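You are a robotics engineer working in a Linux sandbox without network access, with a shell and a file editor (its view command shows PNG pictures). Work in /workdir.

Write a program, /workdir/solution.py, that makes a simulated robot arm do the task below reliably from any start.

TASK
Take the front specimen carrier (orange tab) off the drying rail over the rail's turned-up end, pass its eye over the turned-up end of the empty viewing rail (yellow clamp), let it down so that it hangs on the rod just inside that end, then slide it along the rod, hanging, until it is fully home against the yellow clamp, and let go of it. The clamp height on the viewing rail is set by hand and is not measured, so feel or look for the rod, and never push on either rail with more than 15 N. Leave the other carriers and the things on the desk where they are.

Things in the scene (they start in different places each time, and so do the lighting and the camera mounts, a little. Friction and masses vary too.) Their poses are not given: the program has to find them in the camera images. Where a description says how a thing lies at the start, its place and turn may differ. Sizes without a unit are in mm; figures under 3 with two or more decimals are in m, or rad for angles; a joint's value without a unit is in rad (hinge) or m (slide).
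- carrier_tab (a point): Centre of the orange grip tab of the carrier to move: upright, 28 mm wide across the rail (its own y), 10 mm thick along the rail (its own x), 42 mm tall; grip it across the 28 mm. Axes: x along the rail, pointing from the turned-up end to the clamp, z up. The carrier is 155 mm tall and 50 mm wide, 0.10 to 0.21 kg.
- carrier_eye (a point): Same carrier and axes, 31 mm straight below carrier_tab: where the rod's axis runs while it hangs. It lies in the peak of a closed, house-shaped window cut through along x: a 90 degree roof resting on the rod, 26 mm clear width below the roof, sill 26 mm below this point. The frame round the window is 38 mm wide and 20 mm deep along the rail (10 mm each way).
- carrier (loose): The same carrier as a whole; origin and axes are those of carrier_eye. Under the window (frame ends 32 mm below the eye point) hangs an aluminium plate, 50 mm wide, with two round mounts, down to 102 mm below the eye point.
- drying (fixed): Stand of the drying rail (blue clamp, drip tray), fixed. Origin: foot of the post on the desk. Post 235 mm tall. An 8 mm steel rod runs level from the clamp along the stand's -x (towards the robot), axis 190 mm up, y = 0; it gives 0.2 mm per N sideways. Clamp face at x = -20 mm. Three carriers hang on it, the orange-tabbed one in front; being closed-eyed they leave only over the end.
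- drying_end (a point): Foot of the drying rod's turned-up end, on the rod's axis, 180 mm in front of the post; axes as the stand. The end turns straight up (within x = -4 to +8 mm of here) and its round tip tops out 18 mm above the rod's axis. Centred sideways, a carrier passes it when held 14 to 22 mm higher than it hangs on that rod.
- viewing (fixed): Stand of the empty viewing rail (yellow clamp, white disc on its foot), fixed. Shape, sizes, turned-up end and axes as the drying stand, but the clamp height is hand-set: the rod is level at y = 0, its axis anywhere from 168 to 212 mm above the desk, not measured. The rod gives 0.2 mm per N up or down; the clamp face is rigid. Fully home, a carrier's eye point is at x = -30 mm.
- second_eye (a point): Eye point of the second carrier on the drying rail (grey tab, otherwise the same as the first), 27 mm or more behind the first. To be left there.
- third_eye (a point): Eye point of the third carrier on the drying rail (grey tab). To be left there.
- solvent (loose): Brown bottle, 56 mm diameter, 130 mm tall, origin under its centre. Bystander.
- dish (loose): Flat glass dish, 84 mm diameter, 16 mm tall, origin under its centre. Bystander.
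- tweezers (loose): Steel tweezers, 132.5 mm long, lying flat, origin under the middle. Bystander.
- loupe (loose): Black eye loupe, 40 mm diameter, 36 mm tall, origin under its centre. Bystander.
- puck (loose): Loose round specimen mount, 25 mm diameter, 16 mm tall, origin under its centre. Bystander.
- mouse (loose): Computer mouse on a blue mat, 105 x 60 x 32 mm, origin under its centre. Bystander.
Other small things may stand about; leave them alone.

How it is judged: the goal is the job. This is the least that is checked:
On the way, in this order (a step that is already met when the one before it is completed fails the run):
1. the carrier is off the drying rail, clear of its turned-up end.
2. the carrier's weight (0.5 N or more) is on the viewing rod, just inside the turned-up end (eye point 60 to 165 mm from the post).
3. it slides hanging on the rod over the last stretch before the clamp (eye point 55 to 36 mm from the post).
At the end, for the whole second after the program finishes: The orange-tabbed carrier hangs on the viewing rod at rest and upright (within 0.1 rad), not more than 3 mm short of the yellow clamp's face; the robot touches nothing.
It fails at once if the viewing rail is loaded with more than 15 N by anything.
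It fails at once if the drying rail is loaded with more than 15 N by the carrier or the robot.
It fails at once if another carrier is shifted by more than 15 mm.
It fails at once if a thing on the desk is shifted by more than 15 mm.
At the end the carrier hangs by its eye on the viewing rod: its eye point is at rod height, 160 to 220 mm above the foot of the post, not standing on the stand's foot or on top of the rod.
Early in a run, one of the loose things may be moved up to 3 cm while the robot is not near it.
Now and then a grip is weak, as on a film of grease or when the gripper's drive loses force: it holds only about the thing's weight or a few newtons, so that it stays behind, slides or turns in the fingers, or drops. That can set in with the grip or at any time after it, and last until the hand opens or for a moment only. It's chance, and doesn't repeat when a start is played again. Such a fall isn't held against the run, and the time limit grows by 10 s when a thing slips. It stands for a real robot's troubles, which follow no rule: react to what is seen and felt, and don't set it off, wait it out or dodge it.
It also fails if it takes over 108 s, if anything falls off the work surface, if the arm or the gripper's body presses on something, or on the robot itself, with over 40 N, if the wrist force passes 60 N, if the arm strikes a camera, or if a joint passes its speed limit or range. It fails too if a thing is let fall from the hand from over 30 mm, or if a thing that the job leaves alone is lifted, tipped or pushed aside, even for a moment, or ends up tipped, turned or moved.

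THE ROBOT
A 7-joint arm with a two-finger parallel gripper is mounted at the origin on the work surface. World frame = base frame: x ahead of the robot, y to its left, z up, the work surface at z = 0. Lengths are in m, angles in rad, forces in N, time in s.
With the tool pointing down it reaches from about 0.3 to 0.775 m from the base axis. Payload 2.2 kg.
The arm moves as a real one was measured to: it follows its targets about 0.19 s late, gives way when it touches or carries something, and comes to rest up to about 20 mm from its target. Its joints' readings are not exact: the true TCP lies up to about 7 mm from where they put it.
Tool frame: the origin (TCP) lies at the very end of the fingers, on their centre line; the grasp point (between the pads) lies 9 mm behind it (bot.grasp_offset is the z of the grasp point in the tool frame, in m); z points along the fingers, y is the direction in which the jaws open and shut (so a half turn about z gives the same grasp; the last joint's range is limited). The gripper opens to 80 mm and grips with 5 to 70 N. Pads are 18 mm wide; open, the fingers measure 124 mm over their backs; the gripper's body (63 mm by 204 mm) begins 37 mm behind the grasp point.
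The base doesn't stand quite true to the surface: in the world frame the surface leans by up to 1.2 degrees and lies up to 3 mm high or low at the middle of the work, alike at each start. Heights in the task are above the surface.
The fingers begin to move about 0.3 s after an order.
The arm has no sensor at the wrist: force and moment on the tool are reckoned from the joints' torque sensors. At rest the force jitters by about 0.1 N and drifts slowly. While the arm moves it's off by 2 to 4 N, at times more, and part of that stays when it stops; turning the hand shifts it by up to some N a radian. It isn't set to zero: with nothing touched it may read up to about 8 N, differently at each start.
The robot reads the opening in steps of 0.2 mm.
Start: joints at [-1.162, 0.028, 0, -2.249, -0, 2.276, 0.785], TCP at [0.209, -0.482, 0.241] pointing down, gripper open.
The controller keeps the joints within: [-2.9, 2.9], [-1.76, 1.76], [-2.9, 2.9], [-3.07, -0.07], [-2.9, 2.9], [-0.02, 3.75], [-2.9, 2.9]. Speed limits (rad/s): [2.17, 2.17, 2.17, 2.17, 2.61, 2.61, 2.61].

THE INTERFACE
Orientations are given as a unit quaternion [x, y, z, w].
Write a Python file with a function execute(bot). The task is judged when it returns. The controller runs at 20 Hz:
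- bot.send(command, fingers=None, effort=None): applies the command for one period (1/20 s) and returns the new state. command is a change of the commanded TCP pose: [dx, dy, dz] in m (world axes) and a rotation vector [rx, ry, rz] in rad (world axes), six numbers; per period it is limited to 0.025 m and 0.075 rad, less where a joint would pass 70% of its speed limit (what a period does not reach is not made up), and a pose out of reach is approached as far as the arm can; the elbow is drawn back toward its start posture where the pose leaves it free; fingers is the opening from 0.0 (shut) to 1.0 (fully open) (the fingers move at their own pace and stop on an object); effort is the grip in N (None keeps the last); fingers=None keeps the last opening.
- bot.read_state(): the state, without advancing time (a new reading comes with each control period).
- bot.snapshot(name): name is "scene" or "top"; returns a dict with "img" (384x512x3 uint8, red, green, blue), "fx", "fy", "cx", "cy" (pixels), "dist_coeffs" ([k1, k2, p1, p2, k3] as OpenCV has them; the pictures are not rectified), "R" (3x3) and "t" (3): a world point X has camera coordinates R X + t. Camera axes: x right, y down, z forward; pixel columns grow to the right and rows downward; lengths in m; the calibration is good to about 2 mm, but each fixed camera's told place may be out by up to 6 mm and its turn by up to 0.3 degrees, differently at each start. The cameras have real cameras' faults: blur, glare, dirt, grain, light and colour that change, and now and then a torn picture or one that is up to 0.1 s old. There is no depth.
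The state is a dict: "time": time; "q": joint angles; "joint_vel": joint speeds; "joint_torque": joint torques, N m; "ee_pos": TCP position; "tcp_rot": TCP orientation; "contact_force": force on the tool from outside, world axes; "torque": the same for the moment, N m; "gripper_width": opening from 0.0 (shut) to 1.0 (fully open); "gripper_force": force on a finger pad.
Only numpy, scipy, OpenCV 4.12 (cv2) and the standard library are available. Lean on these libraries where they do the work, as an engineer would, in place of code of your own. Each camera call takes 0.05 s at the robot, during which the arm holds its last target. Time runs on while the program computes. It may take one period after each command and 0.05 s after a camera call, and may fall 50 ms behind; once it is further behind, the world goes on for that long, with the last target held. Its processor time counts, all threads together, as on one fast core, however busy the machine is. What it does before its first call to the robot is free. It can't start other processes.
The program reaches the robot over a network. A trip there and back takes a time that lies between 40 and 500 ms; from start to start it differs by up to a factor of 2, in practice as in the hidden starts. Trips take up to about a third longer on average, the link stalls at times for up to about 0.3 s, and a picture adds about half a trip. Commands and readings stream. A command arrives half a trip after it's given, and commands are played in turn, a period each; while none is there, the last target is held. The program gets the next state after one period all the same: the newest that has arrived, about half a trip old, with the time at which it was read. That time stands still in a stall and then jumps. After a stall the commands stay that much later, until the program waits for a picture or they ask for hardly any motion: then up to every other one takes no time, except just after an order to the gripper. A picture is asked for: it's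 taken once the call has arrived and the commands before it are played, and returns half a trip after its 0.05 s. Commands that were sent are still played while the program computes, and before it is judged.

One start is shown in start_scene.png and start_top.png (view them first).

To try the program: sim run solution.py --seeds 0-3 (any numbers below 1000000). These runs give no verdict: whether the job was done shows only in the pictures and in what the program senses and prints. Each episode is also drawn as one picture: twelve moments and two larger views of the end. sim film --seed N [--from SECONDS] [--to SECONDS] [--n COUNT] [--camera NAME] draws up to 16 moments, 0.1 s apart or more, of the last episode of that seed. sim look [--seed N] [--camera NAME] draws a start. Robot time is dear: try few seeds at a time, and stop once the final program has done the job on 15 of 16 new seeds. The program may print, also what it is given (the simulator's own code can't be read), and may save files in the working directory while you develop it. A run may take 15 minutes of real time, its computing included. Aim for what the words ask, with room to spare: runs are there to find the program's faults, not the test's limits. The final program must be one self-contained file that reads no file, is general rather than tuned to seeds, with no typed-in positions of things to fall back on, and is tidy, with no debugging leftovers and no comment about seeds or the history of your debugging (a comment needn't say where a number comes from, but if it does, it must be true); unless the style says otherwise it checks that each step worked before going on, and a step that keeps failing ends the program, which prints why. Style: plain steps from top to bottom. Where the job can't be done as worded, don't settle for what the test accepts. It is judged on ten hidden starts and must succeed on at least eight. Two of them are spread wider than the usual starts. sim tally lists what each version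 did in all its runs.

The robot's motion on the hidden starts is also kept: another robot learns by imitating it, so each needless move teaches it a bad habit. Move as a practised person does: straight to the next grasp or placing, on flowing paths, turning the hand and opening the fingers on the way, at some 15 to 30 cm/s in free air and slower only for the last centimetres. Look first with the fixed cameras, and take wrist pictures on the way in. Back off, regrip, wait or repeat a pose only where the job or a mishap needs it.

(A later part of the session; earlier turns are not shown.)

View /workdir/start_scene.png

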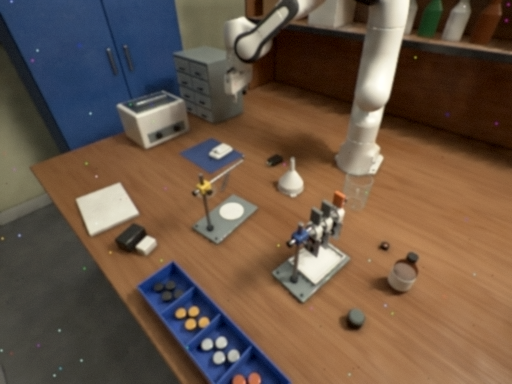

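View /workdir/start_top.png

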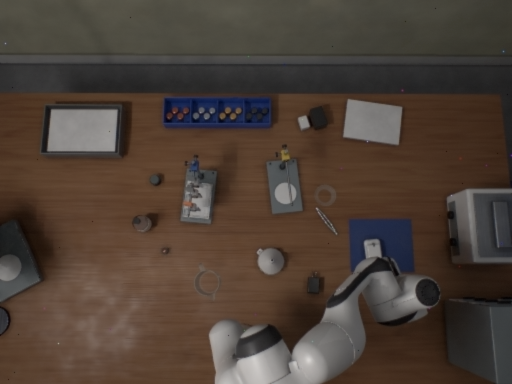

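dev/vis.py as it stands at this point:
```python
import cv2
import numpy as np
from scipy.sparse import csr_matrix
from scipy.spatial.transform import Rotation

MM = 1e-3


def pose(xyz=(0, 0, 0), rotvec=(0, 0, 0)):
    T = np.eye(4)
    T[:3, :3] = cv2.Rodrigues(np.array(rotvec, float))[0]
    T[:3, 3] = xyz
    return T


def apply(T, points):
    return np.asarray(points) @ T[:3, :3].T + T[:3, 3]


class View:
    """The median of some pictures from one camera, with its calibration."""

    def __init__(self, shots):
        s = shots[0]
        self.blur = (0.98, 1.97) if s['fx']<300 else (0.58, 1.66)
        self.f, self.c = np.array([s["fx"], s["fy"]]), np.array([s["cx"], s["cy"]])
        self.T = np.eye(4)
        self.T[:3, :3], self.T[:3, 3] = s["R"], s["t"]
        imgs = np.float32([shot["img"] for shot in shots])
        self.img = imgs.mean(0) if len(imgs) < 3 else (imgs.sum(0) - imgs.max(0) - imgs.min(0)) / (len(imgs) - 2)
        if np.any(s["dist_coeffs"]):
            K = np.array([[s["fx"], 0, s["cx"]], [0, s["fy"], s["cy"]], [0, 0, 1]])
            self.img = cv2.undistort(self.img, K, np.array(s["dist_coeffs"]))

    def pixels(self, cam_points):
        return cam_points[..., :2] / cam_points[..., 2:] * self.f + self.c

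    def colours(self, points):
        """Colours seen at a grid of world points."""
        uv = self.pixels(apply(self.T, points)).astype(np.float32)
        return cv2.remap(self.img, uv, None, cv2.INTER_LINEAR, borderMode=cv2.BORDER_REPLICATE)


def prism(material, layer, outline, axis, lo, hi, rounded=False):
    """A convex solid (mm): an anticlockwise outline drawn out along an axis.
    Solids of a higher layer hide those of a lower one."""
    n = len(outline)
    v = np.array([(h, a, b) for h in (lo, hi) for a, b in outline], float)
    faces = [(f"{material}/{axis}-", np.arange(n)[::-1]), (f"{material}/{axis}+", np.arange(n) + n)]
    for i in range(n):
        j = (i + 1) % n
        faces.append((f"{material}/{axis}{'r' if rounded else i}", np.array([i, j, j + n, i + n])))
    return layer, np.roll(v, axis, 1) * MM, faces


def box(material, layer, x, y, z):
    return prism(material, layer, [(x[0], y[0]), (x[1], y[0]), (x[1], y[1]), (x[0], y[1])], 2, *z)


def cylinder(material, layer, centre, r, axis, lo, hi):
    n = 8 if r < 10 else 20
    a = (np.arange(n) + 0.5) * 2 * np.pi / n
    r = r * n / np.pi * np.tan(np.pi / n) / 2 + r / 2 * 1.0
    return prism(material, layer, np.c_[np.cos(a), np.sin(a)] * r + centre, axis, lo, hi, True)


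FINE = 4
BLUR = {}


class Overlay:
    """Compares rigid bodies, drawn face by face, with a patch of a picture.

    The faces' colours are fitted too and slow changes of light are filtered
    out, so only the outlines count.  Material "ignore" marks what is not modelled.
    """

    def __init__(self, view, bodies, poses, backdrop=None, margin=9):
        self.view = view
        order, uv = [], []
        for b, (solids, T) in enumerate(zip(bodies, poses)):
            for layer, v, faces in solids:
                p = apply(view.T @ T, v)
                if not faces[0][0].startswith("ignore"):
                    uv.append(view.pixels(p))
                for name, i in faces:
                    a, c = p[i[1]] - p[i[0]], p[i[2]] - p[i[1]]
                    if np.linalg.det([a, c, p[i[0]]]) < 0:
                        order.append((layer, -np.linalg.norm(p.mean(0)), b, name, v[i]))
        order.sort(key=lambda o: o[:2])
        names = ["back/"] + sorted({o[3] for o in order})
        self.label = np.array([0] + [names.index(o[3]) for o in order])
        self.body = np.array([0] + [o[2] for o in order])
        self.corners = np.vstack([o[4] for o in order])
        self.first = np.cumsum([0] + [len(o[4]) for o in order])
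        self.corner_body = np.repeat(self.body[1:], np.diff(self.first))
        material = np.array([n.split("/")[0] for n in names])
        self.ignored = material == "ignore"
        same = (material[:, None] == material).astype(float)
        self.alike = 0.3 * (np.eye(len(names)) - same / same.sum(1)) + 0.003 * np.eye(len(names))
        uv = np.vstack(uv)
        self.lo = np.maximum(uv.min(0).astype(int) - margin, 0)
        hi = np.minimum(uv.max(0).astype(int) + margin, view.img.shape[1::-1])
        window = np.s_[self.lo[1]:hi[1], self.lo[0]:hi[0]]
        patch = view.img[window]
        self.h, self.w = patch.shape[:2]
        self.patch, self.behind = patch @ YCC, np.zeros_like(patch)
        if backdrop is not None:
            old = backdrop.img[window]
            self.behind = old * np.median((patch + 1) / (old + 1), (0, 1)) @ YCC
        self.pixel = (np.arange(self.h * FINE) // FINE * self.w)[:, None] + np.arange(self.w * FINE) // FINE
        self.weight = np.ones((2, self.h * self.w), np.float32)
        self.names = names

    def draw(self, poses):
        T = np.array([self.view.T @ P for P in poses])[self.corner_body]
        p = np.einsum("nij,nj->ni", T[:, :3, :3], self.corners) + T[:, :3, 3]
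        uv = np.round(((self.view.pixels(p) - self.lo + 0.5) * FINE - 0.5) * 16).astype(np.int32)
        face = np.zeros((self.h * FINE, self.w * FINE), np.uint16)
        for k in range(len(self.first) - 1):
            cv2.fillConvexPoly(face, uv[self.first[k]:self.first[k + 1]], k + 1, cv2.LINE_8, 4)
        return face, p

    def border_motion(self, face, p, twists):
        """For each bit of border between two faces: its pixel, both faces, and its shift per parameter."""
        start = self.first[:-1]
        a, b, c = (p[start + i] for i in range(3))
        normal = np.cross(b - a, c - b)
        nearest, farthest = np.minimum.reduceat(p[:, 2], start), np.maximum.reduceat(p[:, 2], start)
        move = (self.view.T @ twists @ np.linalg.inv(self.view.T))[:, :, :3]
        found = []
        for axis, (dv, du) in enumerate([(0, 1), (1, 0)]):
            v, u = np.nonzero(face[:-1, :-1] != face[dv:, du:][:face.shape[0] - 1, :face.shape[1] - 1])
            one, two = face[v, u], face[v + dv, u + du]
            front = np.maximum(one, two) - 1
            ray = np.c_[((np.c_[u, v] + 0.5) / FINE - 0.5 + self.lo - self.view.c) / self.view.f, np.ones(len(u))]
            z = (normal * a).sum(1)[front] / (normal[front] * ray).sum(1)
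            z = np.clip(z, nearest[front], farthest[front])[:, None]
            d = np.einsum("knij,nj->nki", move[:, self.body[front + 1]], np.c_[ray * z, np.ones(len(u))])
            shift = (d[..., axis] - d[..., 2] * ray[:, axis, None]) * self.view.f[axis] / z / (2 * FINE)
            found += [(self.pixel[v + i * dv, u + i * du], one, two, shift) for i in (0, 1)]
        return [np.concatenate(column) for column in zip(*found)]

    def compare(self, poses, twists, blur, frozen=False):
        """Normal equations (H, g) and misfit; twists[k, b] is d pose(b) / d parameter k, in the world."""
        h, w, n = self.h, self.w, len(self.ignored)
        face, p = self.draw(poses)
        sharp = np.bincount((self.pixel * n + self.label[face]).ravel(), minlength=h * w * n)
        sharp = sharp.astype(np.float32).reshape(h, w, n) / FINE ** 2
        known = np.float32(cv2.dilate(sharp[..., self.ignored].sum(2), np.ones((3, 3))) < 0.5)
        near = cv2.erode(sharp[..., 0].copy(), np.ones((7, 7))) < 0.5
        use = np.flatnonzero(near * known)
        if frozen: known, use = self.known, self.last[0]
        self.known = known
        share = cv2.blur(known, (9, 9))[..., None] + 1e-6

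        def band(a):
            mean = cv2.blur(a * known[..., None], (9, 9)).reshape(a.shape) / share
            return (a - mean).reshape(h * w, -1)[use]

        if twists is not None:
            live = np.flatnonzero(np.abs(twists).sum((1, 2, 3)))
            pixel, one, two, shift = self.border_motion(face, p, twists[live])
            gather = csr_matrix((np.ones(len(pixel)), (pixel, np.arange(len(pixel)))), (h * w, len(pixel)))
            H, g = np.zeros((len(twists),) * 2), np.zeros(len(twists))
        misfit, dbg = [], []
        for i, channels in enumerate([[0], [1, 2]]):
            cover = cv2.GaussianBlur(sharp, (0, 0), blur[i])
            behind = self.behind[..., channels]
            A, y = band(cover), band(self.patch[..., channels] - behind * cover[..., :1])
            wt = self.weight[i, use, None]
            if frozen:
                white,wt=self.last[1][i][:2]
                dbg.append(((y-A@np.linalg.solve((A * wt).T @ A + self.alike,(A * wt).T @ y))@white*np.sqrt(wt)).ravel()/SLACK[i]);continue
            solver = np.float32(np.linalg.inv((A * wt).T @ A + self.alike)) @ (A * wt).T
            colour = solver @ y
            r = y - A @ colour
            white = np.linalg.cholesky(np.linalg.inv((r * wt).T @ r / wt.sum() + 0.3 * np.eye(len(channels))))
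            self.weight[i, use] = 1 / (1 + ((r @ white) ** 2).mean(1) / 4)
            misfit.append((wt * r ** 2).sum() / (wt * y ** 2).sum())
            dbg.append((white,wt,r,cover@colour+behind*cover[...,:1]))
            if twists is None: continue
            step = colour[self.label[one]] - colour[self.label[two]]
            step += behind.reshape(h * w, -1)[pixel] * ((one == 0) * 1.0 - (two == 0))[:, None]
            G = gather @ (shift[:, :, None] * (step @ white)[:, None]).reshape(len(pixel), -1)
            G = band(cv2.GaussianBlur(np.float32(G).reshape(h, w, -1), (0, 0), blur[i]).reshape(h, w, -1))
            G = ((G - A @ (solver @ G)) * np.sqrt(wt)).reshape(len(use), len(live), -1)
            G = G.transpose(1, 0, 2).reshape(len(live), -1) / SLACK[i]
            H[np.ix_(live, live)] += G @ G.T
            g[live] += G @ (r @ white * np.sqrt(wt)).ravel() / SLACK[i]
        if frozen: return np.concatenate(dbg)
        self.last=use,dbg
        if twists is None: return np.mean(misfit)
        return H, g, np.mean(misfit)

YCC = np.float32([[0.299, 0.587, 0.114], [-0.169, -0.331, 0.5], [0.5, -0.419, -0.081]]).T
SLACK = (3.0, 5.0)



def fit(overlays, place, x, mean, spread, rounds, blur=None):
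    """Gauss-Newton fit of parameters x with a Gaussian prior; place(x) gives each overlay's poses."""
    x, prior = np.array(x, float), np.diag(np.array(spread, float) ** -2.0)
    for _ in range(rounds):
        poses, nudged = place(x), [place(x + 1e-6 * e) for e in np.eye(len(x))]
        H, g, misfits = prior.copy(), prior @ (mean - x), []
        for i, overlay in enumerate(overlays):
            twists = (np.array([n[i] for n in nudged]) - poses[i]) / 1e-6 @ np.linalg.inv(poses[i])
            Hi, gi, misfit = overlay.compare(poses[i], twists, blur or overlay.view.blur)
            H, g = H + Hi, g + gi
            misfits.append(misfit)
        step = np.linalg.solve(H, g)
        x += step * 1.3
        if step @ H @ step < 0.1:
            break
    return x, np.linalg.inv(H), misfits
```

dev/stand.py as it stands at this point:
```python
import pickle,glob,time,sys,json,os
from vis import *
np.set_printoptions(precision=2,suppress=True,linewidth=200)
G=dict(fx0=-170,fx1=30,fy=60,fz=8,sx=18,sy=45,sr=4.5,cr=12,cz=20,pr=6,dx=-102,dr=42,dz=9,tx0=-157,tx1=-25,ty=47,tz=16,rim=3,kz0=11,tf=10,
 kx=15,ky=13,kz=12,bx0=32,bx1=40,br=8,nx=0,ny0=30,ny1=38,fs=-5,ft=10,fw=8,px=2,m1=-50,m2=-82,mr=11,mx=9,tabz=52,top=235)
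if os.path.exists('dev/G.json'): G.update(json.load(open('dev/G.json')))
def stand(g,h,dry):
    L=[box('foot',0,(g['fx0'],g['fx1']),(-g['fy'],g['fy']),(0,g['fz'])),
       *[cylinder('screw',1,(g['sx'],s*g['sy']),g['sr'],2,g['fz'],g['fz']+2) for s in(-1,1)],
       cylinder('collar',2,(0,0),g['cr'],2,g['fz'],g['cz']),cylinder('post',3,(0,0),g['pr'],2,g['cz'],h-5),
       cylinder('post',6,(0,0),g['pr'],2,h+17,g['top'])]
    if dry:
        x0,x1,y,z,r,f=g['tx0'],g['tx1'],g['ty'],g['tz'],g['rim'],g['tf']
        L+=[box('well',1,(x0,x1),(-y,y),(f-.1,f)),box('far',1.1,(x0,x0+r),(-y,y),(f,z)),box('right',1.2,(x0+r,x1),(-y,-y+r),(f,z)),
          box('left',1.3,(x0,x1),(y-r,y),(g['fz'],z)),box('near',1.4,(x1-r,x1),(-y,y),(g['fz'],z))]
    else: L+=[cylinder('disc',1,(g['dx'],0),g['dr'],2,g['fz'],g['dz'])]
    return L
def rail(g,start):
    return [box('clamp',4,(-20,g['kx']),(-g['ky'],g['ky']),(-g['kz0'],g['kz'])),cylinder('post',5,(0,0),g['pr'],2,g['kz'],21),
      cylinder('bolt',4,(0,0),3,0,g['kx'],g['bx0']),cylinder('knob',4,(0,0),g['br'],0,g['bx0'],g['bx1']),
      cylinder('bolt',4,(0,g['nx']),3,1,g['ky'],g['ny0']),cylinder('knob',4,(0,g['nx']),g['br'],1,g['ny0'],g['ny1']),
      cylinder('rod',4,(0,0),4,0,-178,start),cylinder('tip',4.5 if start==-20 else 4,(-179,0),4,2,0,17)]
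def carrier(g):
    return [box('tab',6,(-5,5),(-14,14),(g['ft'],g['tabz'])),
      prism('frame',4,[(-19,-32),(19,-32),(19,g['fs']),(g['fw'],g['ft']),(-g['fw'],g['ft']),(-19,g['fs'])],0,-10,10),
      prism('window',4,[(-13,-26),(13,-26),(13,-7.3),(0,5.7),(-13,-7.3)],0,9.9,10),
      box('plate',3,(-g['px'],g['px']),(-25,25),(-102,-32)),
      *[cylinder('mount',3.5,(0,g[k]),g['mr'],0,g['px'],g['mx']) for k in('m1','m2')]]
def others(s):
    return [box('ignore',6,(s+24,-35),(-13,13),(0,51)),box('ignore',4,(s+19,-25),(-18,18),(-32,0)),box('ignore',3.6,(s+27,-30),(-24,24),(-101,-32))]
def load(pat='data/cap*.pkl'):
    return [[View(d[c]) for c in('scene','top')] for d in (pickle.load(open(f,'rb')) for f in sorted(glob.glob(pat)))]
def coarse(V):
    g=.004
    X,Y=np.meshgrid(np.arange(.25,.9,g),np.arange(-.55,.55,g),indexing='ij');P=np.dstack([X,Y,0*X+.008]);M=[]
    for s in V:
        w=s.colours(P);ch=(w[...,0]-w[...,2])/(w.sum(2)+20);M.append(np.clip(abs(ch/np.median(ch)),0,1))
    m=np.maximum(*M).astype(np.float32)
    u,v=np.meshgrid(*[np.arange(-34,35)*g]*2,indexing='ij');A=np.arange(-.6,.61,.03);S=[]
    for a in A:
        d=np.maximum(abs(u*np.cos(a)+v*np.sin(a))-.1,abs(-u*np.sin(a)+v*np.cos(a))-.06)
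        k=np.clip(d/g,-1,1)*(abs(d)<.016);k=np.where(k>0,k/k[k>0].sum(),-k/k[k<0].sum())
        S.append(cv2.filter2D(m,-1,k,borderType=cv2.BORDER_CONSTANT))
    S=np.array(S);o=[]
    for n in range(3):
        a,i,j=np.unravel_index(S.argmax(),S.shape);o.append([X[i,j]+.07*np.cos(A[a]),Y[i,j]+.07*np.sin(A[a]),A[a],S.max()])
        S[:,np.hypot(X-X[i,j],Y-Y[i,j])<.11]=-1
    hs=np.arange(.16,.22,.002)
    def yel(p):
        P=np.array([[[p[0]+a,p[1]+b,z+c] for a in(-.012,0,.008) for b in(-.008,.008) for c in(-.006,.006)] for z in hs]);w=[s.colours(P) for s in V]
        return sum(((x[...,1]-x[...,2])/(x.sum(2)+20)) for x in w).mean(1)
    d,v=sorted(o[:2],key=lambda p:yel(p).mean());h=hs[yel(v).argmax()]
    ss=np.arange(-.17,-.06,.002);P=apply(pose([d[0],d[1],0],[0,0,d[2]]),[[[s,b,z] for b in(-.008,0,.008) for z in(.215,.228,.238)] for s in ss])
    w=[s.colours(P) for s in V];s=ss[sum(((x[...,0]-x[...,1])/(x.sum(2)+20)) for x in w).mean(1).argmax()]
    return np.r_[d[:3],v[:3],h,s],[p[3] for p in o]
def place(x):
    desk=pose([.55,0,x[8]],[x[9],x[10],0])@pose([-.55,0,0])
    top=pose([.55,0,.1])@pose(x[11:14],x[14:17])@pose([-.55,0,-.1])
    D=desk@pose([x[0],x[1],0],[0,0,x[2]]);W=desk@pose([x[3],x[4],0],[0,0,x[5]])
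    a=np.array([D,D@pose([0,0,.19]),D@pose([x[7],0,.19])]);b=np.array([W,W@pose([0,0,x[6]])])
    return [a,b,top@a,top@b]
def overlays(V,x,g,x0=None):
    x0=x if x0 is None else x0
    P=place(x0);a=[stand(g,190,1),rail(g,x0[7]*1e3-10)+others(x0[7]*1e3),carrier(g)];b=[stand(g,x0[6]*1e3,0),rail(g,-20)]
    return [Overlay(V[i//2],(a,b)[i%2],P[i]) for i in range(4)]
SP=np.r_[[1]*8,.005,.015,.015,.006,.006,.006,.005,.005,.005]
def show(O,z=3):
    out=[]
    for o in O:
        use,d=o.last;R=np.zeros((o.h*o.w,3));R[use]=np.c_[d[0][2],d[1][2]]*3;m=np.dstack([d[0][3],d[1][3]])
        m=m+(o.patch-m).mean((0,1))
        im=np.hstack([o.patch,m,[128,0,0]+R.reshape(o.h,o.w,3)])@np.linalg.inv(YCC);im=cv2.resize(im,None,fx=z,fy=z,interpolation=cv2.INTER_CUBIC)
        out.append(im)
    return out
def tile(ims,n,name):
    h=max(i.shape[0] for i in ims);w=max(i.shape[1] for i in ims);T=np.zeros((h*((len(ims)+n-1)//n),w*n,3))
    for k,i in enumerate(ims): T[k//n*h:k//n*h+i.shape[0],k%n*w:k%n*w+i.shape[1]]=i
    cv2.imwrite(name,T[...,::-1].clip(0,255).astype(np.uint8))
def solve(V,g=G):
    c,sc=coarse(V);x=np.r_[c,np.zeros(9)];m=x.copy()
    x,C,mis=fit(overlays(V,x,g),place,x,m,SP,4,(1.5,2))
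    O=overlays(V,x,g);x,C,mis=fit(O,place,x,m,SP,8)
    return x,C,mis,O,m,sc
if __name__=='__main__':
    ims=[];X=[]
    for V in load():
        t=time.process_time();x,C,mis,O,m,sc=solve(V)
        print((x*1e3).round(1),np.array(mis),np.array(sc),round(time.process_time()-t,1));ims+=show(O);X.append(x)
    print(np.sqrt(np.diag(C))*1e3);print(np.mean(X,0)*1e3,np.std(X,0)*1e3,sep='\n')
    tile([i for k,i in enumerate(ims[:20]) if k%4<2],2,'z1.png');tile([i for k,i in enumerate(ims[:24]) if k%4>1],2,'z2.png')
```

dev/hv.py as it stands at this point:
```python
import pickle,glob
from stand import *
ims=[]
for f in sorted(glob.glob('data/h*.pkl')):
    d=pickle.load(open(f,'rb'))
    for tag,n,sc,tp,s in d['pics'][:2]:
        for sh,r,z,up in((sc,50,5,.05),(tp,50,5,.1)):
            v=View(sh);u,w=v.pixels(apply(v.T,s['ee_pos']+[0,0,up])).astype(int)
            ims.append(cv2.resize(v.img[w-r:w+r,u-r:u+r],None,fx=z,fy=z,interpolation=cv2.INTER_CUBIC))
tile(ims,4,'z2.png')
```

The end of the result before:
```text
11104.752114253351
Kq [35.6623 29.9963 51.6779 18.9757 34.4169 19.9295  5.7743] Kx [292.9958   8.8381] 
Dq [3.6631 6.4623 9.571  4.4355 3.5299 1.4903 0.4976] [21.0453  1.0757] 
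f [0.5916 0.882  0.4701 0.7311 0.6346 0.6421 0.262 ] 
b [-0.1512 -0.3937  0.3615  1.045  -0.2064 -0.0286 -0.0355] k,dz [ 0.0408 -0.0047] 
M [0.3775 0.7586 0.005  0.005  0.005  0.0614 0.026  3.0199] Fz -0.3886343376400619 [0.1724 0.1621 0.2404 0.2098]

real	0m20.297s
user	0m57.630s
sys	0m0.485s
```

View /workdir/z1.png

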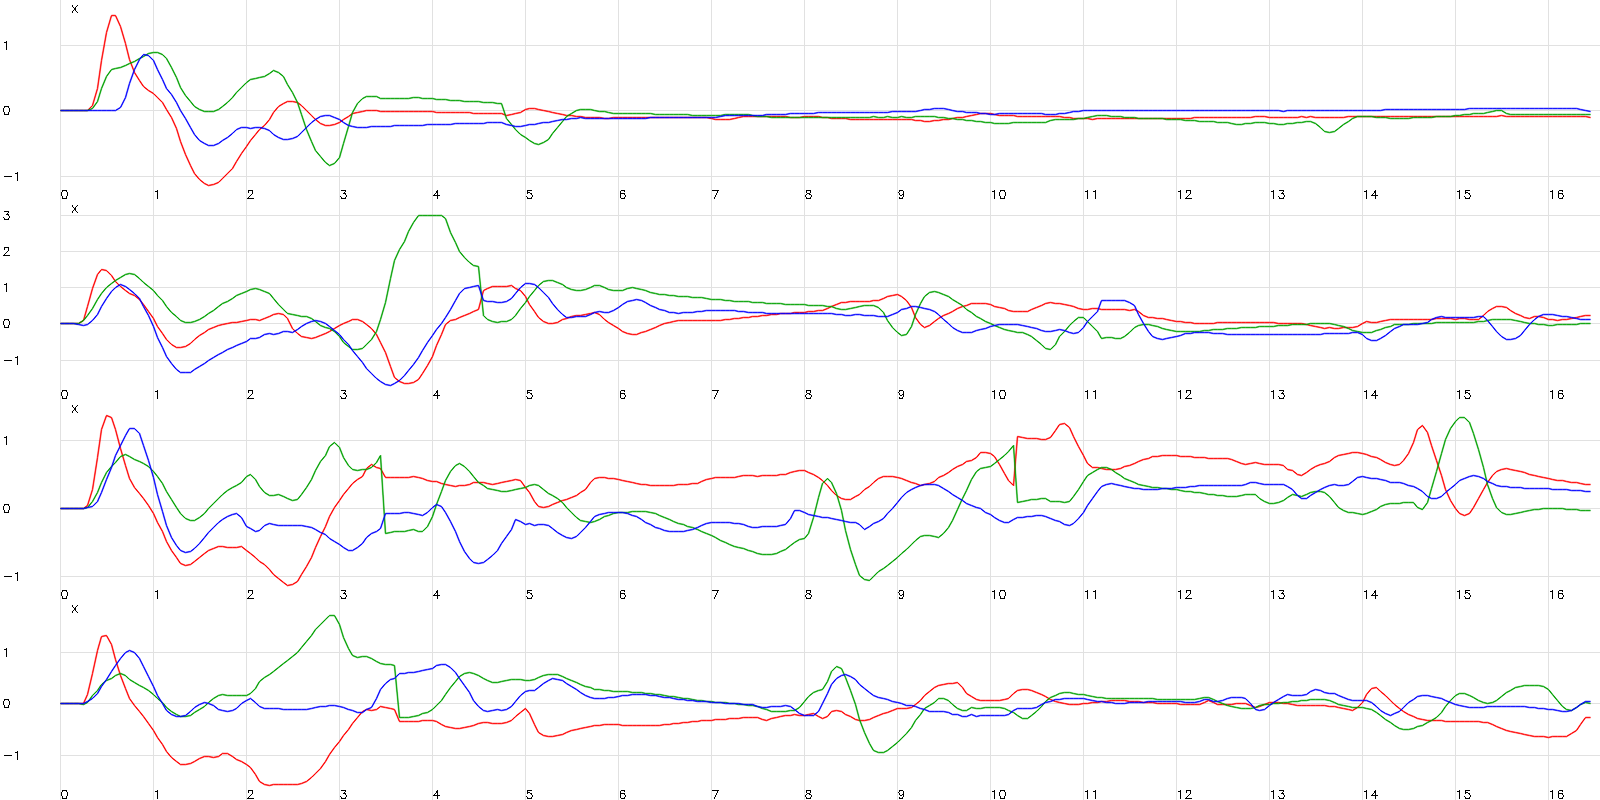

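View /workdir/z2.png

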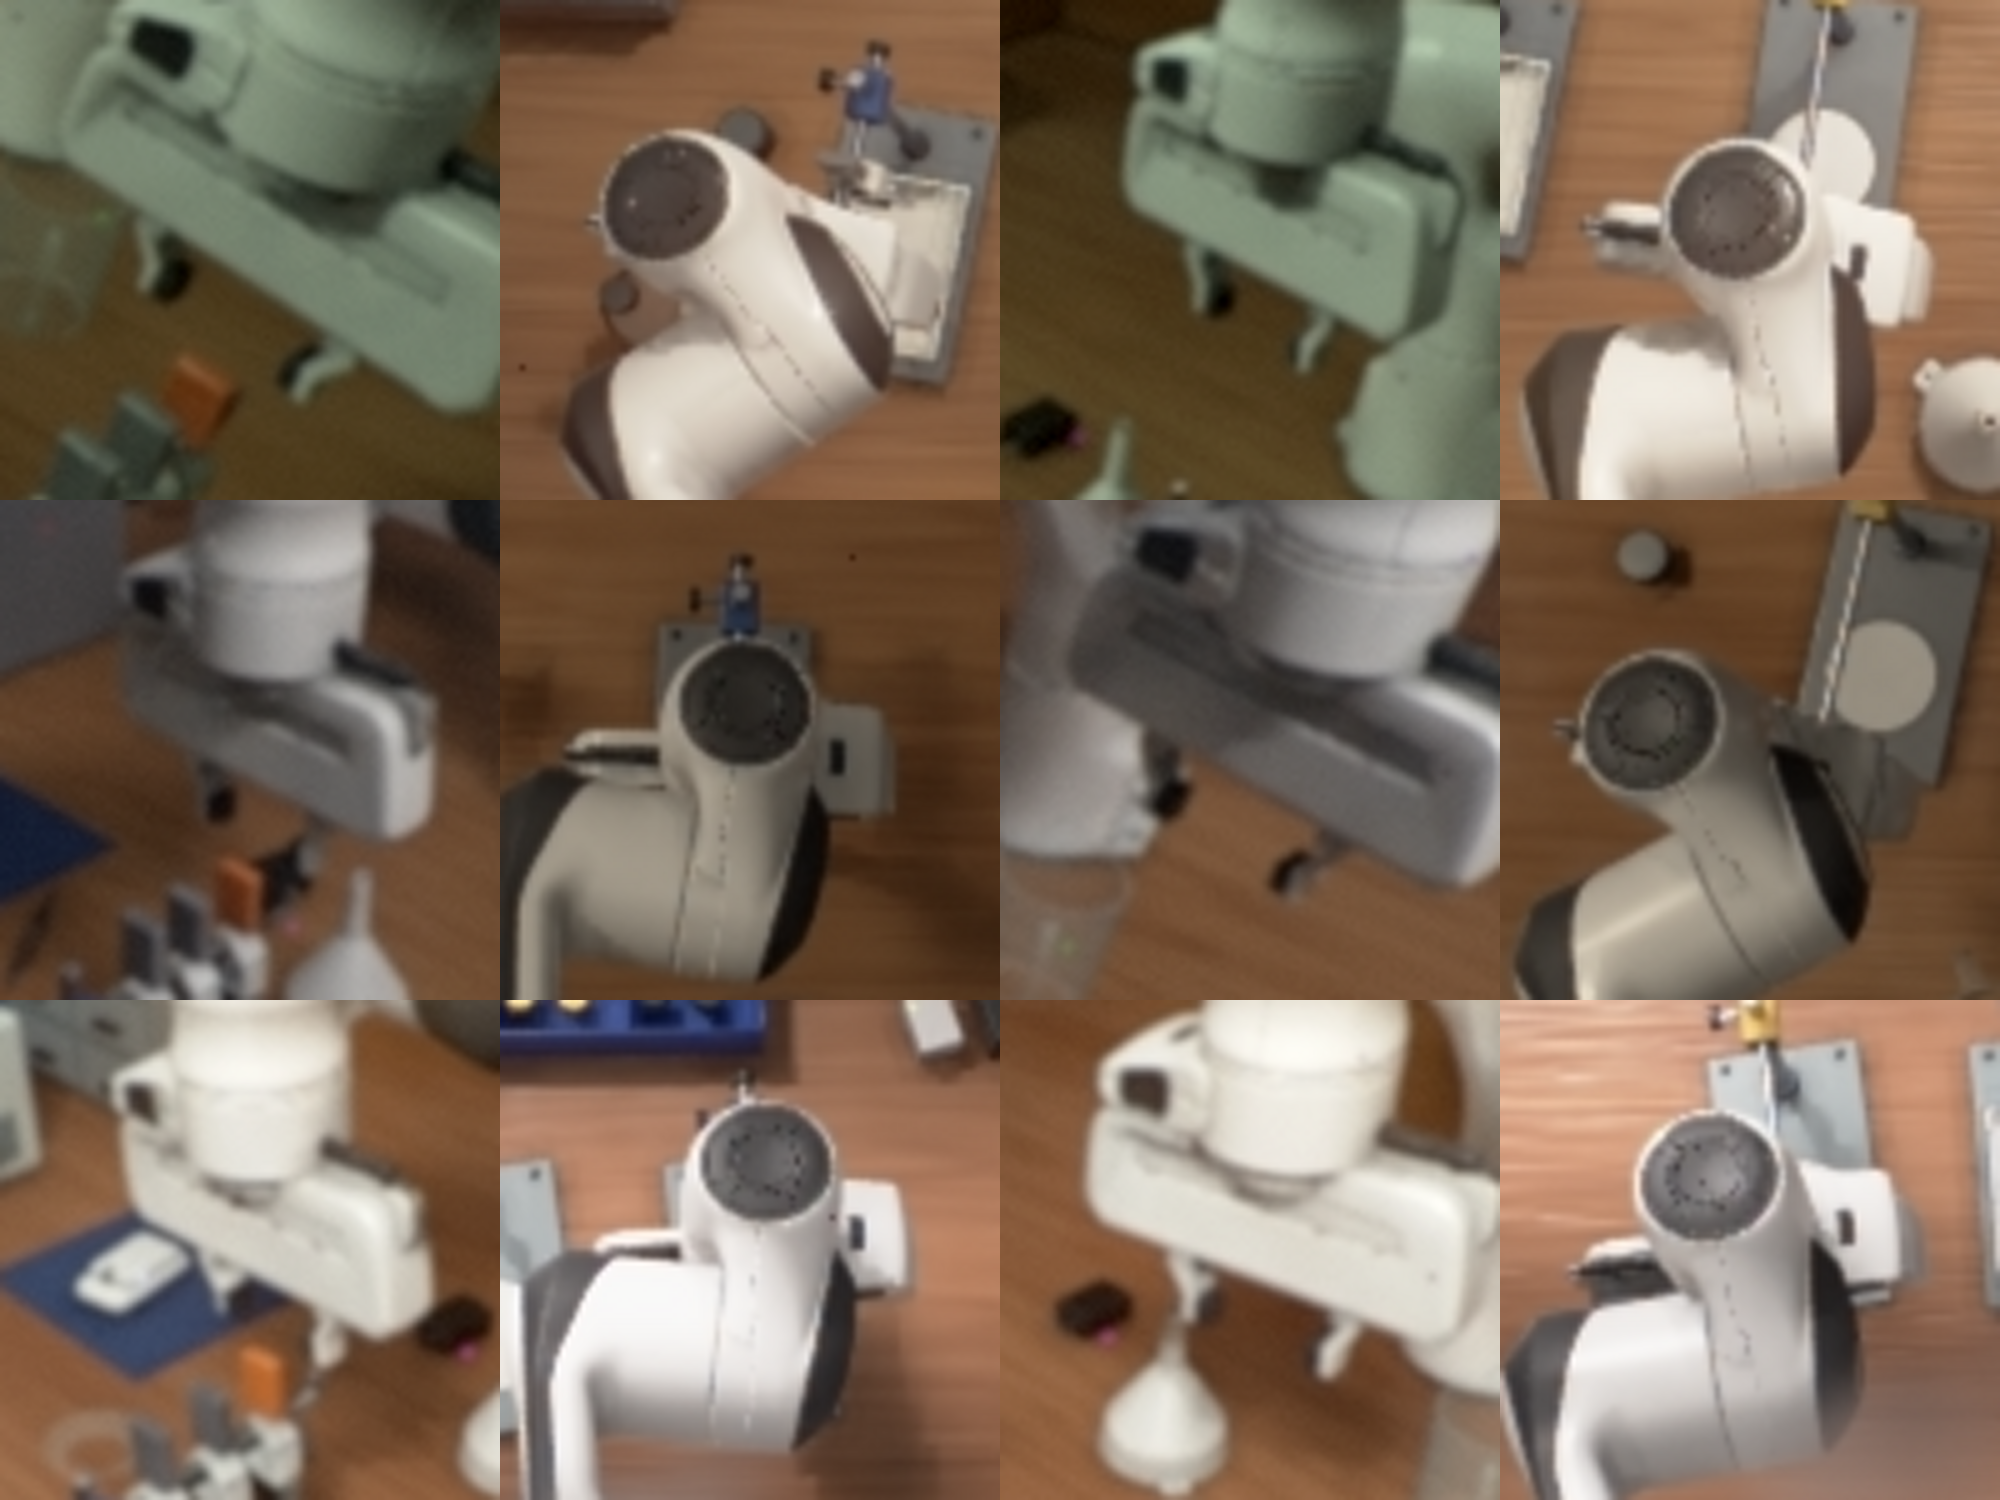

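```bash
cd /workdir; python3 - <<'E'
s=open('dev/vis.py').read()
s=s.replace("def prism(material, layer, outline, axis, lo, hi, rounded=False):","def prism(material, layer, outline, axis, lo, hi, rounded=False, far_outline=None):")
s=s.replace("v = np.array([(h, a, b) for h in (lo, hi) for a, b in outline], float)","v = np.array([(lo, a, b) for a, b in outline] + [(hi, a, b) for a, b in far_outline or outline], float)")
s=s.replace("np.linalg.det([a, c, p[i[0]]]) < 0","np.linalg.det([a, c, p[i[0]]]) < -1e-10")
s=s.replace("def fit(overlays, place, x, mean, spread, rounds, blur=None):","def fit(overlays, place, x, mean, spread, rounds, blur=None):")
open('dev/vis.py','w').write(s)
s=open('dev/stand.py').read()
a=s.index("def place(");b=s.index("def overlays")
s=s[:a]+'''DESK=pose([.55,0,-.002],[-.0165,.001,0])@pose([-.55,0,0])
def camerr(v,e): return np.linalg.inv(v.T)@pose(e[:3],e[3:])@v.T
def world(x):
    D=DESK@pose([x[0],x[1],0],[0,0,x[2]]);W=DESK@pose([x[3],x[4],0],[0,0,x[5]])
    return np.array([D,D@pose([0,0,.19]),D@pose([x[7],0,.19])]),np.array([W,W@pose([0,0,x[6]])])
def placer(V):
    def place(x):
        a,b=world(x);s,t=camerr(V[0],x[8:14]),camerr(V[1],x[14:20])
        return [s@a,s@b,t@a,t@b]
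    return place
'''+s[b:]
s=s.replace("P=place(x0)","P=placer(V)(x0)").replace("SP=np.r_[[1]*8,.005,.015,.015,.006,.006,.006,.005,.005,.005]","SP=np.r_[[1]*8,([.003]*3+[.0025]*3)*2]")
s=s.replace("x=np.r_[c,np.zeros(9)];m=x.copy()","x=np.r_[c,np.zeros(12)];m=x.copy();place=placer(V)").replace("hs=np.arange(.16,.22,.002)","hs=np.arange(.166,.215,.002)")
s=s.replace("P=np.dstack([X,Y,0*X+.008])","P=apply(DESK,np.dstack([X,Y,0*X+.01]))").replace("-.1,abs(-u","-.104,abs(-u").replace(".07*np",".074*np")
s=s.replace("P=np.array([[[p[0]+a,p[1]+b,z+c] for a in(-.012,0,.008) for b in(-.008,.008) for c in(-.006,.006)] for z in hs])","P=apply(DESK,[[[p[0]+a,p[1]+b,z+c] for a in(-.012,0,.008) for b in(-.008,.008) for c in(-.006,.006)] for z in hs])").replace("apply(pose([d[0]","apply(DESK@pose([d[0]")
s=s.replace("def load(pat='data/cap*.pkl')","def load(pat='data/[ch]*.pkl')")
open('dev/stand.py','w').write(s)
E
export OMP_NUM_THREADS=1 OPENBLAS_NUM_THREADS=1; python3 dev/stand.py
cat > dev/hand.py <<'E'
from stand import *
HG=dict(p=7,pz=18,px=9,o=14,oz=16,i0=6,i1=5,o1=24,fx=10,bx=20,bx1=26,by0=100,by1=100,ch=8,bz=46,e0=0,e1=0,cz=298,cr=37,wr=44,fx1=10,ox=9)
if os.path.exists('dev/HG.json'): HG.update(json.load(open('dev/HG.json')))
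def hand(g,w):
    L=[];a=w/2
    for s in(1,-1):
        def P(m,l,o,x): return prism(m+str(s),l,[(s*(a+y),z) for y,z in o][::s],0,-x,x)
        l=7 if s>0 else 5
        L+=[P('pad',l,[(0,0),(g['p'],0),(g['p'],g['pz']),(0,g['pz'])],g['px']),P('tip',l,[(g['p'],0),(g['o']-3,0),(g['o'],g['oz']),(g['p'],g['oz'])],g['ox']),
            P('finger',l+.5,[(g['i0'],g['oz']),(g['o'],g['oz']),(g['o1'],47),(g['i1'],47)],g['fx'])]
    def O(x,y0,y1,c): return [(x,-y0+c),(x,y1-c),(x-c,y1),(c-x,y1),(-x,y1-c),(-x,c-y0),(c-x,-y0),(x-c,-y0)]
    L+=[prism('body',8,O(g['bx'],g['by0'],g['by1'],g['ch']),2,g['bz'],85,far_outline=O(g['bx1'],g['by0']+g['e0'],g['by1']+g['e1'],g['ch'])),box('ignore',9,(-36,36),(-115,115),(80,120))]
    return L
def cap(g):
    return [cylinder('wrist',1,(0,0),g['wr'],2,220,g['cz']-2),cylinder('cap',3,(0,0),g['cr'],2,g['cz']-.1,g['cz']),box('link',0,(-80,-10),(-44,44),(220,g['cz']-15)),box('ignore',2,(-90,-46),(-70,70),(g['cz']-1,g['cz']))]
UP=pose([0,0,0],[np.pi,0,0])
def frames(s):
    T=pose(s['ee_pos'],Rotation.from_quat(s['tcp_rot']).as_rotvec())@UP
    return T,pose([0,0,0],[0,0,s['q'][6]-np.pi/4])
def prep(f):
    d=pickle.load(open(f,'rb'));B=[View(d['scene']),View(d['top'])];x=solve(B)[0];E=[camerr(B[0],x[8:14]),camerr(B[1],x[14:20])];out=[]
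    for tag,n,sc,tp,s in d['pics']:
        V=[View(sc),View(tp)]
        for v,e in zip(V,E): v.T=v.T@e
        out.append((V,B,s))
    return out
def hplacer(s):
    T,L=frames(s)
    def place(x):
        H=T@pose(x[:3],x[3:6]);return [[H],[H@L]]
    return place
def hover(V,B,s,x,g):
    P=hplacer(s)(x);return [Overlay(V[0],[hand(g,s['gripper_width']*80)],P[0],B[0]),Overlay(V[1],[cap(g)],P[1],B[1])]
HS=np.r_[[.005]*3,[.005]*3]
def hsolve(V,B,s,g=HG):
    x=np.zeros(6);place=hplacer(s)
    x,C,mis=fit(hover(V,B,s,x,g),place,x,x*0,HS,4,(2,2.5));O=hover(V,B,s,x,g)
    x,C,mis=fit(O,place,x,x*0,HS,6);return x,C,mis,O
if __name__=='__main__':
    ims=[]
    for f in sorted(glob.glob('data/h*.pkl')):
        for V,B,s in prep(f):
            t=time.process_time();x,C,mis,O=hsolve(V,B,s);print(f,x*1e3,np.sqrt(np.diag(C))*1e3,np.array(mis),round(time.process_time()-t,2));ims+=[np.hstack([np.pad(i,((0,330-i.shape[0]),(0,0),(0,0))) for i in show(O)]) if max(o.h for o in O)<111 else show(O)[0]]
    tile(ims[:6],1,'z1.png')
E
python3 dev/hand.py
```

View /workdir/z1.png

```text
[ 696.  -105.2   33.3  694.9  162.  -134.1  199.7 -146.7    0.4    0.8   -1.4    1.1   -0.6    0.     1.4   -0.2   -5.9   -1.7    3.7    0.2] [0.08 0.06 0.07 0.09] [0.69 0.67 0.3 ] 0.9
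[ 578.6  218.1  -48.5  606.6  -39.4  -66.4  207.2 -145.8   -2.3    0.8   -2.5    0.8   -1.    -1.1   -0.1    2.8   -3.    -0.9    3.8   -0.3] [0.16 0.1  0.11 0.12] [0.67 0.64 0.27] 0.9
[ 624.5 -204.9 -119.7  657.7   56.9   82.9  196.2 -140.5   -2.3    1.4    1.     3.    -0.6   -3.    -1.5    1.9    0.5   -3.     1.8    0.8] [0.22 0.13 0.11 0.09] [0.76 0.72 0.27] 0.8
[ 664.8  138.6  -53.6  627.9 -125.3   46.5  169.1 -147.5   -2.3    0.3   -3.9   -0.3   -0.7   -0.1    0.4    3.3   -3.4   -4.7   -2.5    0.1] [0.09 0.07 0.09 0.07] [0.69 0.63 0.26] 0.9
[ 590.9 -102.3 -130.8  586.1  265.3 -153.4  180.4 -127.5    0.6    0.1    1.7   -1.8   -4.9    3.5   -0.5   -1.4   -0.5   -0.3    1.1    1.3] [0.13 0.08 0.11 0.07] [0.7  0.67 0.32] 0.9
[ 581.6 -146.7  -66.8  579.4  187.7  139.3  186.1 -129.2   -0.6    4.7    2.9   -1.7    1.9   -2.     0.1    0.7   -2.4   -2.3    5.9   -1.5] [0.14 0.09 0.11 0.09] [0.53 0.46 0.29] 0.8
[ 651.4  263.7 -177.4  644.2  -98.6  -64.4  192.3 -124.     0.4    1.4    2.1   -2.3    1.     2.1   -0.1   -1.9   -5.9   -1.8   -2.3   -1.6] [0.14 0.08 0.08 0.08] [0.75 0.67 0.25] 1.0
[ 612.7 -210.   141.9  623.7   58.5   87.3  212.4 -134.6   -2.8   -1.1    1.3   -1.     0.     0.1   -3.1    0.1   -4.1   -2.     4.2   -2.7] [0.18 0.13 0.13 0.08] [0.74 0.59 0.27] 0.8
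[ 618.2  126.5  128.9  620.8 -141.2  -43.9  200.5 -128.2    0.7   -0.6   -0.     1.5    0.6    0.7    0.2   -1.2   -2.7    2.1   -0.3   -0.5] [0.06 0.09 0.11 0.11] [0.8  0.74 0.31] 0.8
[ 606.7 -117.6    5.4  600.1  215.2  195.2  182.8 -137.7   -1.6   -3.5    0.4   -2.2   -0.1    2.9   -2.9   -1.6   -4.3   -1.8    5.6   -4.2] [0.25 0.13 0.08 0.06] [0.56 0.51 0.27] 0.8
[ 682.2  -85.9 -168.3  649.   220.2   25.5  195.6 -146.2    0.7    1.2    3.6   -3.8   -1.5    2.3   -0.8   -1.8    0.8   -1.     0.6   -0.3] [0.18 0.16 0.13 0.09] [0.72 0.7  0.25] 0.9
[ 675.  -225.3 -178.6  680.9   86.7   19.   197.5 -126.7    0.3   -2.     1.7    3.1    2.7   -1.3   -1.6   -2.1   -0.2   -2.1    0.3   -1.5] [0.12 0.07 0.07 0.06] [0.76 0.67 0.31] 0.9
[ 601.4  275.1 -153.9  597.7    9.2 -117.1  196.5 -137.4    2.8    1.1    1.     0.6   -0.6    0.6    2.    -2.5   -2.5   -1.2    3.4    1.1] [0.16 0.11 0.08 0.07] [0.66 0.58 0.22] 1.0
[ 612.4  -58.7    3.3  598.   212.7 -165.6  185.2 -139.7   -1.1    1.7    2.7    2.2   -0.3    2.1   -1.4    0.    -0.1   -4.1   -1.2   -1.7] [0.13 0.06 0.11 0.1 ] [0.67 0.63 0.26] 0.8
[ 703.6  -89.9   61.   698.6  112.3  134.2  185.9 -134.6    1.     1.8   -2.1    1.7    2.2   -0.7    2.6   -0.2   -6.9    0.4    1.7   -0.7] [0.11 0.06 0.12 0.1 ] [0.74 0.74 0.3 ] 0.8
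[2.46 2.32 2.37 2.41 2.3  1.96 0.46 0.34 2.38 1.76 1.88 1.32 1.43 1.27 2.36 2.39 1.6  1.32 1.03 1.77]
[ 633.34  -21.63  -48.25  631.04   78.81   -1.    192.49 -136.42   -0.41    0.53    0.56    0.06   -0.11    0.4    -0.36   -0.27   -2.7    -1.63    1.73   -0.76]
[ 40.55 170.01 104.3   37.37 129.75 111.45  10.71   7.73   1.56   1.82   2.09   2.05   1.74   1.82   1.57   1.74   2.37   1.62   2.59   1.43]
data/h2980.pkl [ -3.72  -1.62   4.99   1.61   2.46 -12.3 ] [0.89 0.37 0.57 1.96 3.17 3.33] [0.26 0.34] 0.16
data/h2980.pkl [-8.01 -2.72  1.37 -1.94  3.75 -6.13] [0.92 0.71 0.48 2.66 3.39 3.8 ] [0.2  0.53] 0.12
data/h2980.pkl [-9.79  0.41 -0.27  2.63  4.7  -4.32] [0.83 0.89 0.7  3.16 3.46 3.49] [0.24 0.33] 0.11
data/h3919.pkl [-6.29  4.04  0.94  2.45 -8.76  1.42] [1.03 0.84 0.67 2.99 3.85 4.15] [0.28 0.46] 0.09
data/h3919.pkl [-1.94  1.59  3.76 -2.27 -3.28 -4.85] [0.97 0.45 0.57 2.17 3.31 3.86] [0.23 0.31] 0.17
data/h3919.pkl [-5.92  3.15  1.63 -0.66  1.09 -7.04] [0.86 0.54 0.75 2.62 3.34 3.58] [0.31 0.35] 0.16
data/h7597.pkl [-5.9   2.69  1.63  2.49 -4.43 -2.58] [0.86 0.86 0.64 3.   3.57 3.52] [0.25 0.36] 0.11
data/h7597.pkl [-10.71   0.81  -2.14   4.91  -4.14  -3.45] [0.97 0.47 0.54 2.27 3.62 3.53] [0.23 0.45] 0.13
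data/h7597.pkl [-9.65  0.1  -1.26 -2.37 -4.62 -3.94] [0.78 0.57 0.69 2.53 3.39 2.89] [0.13 0.51] 0.14
```

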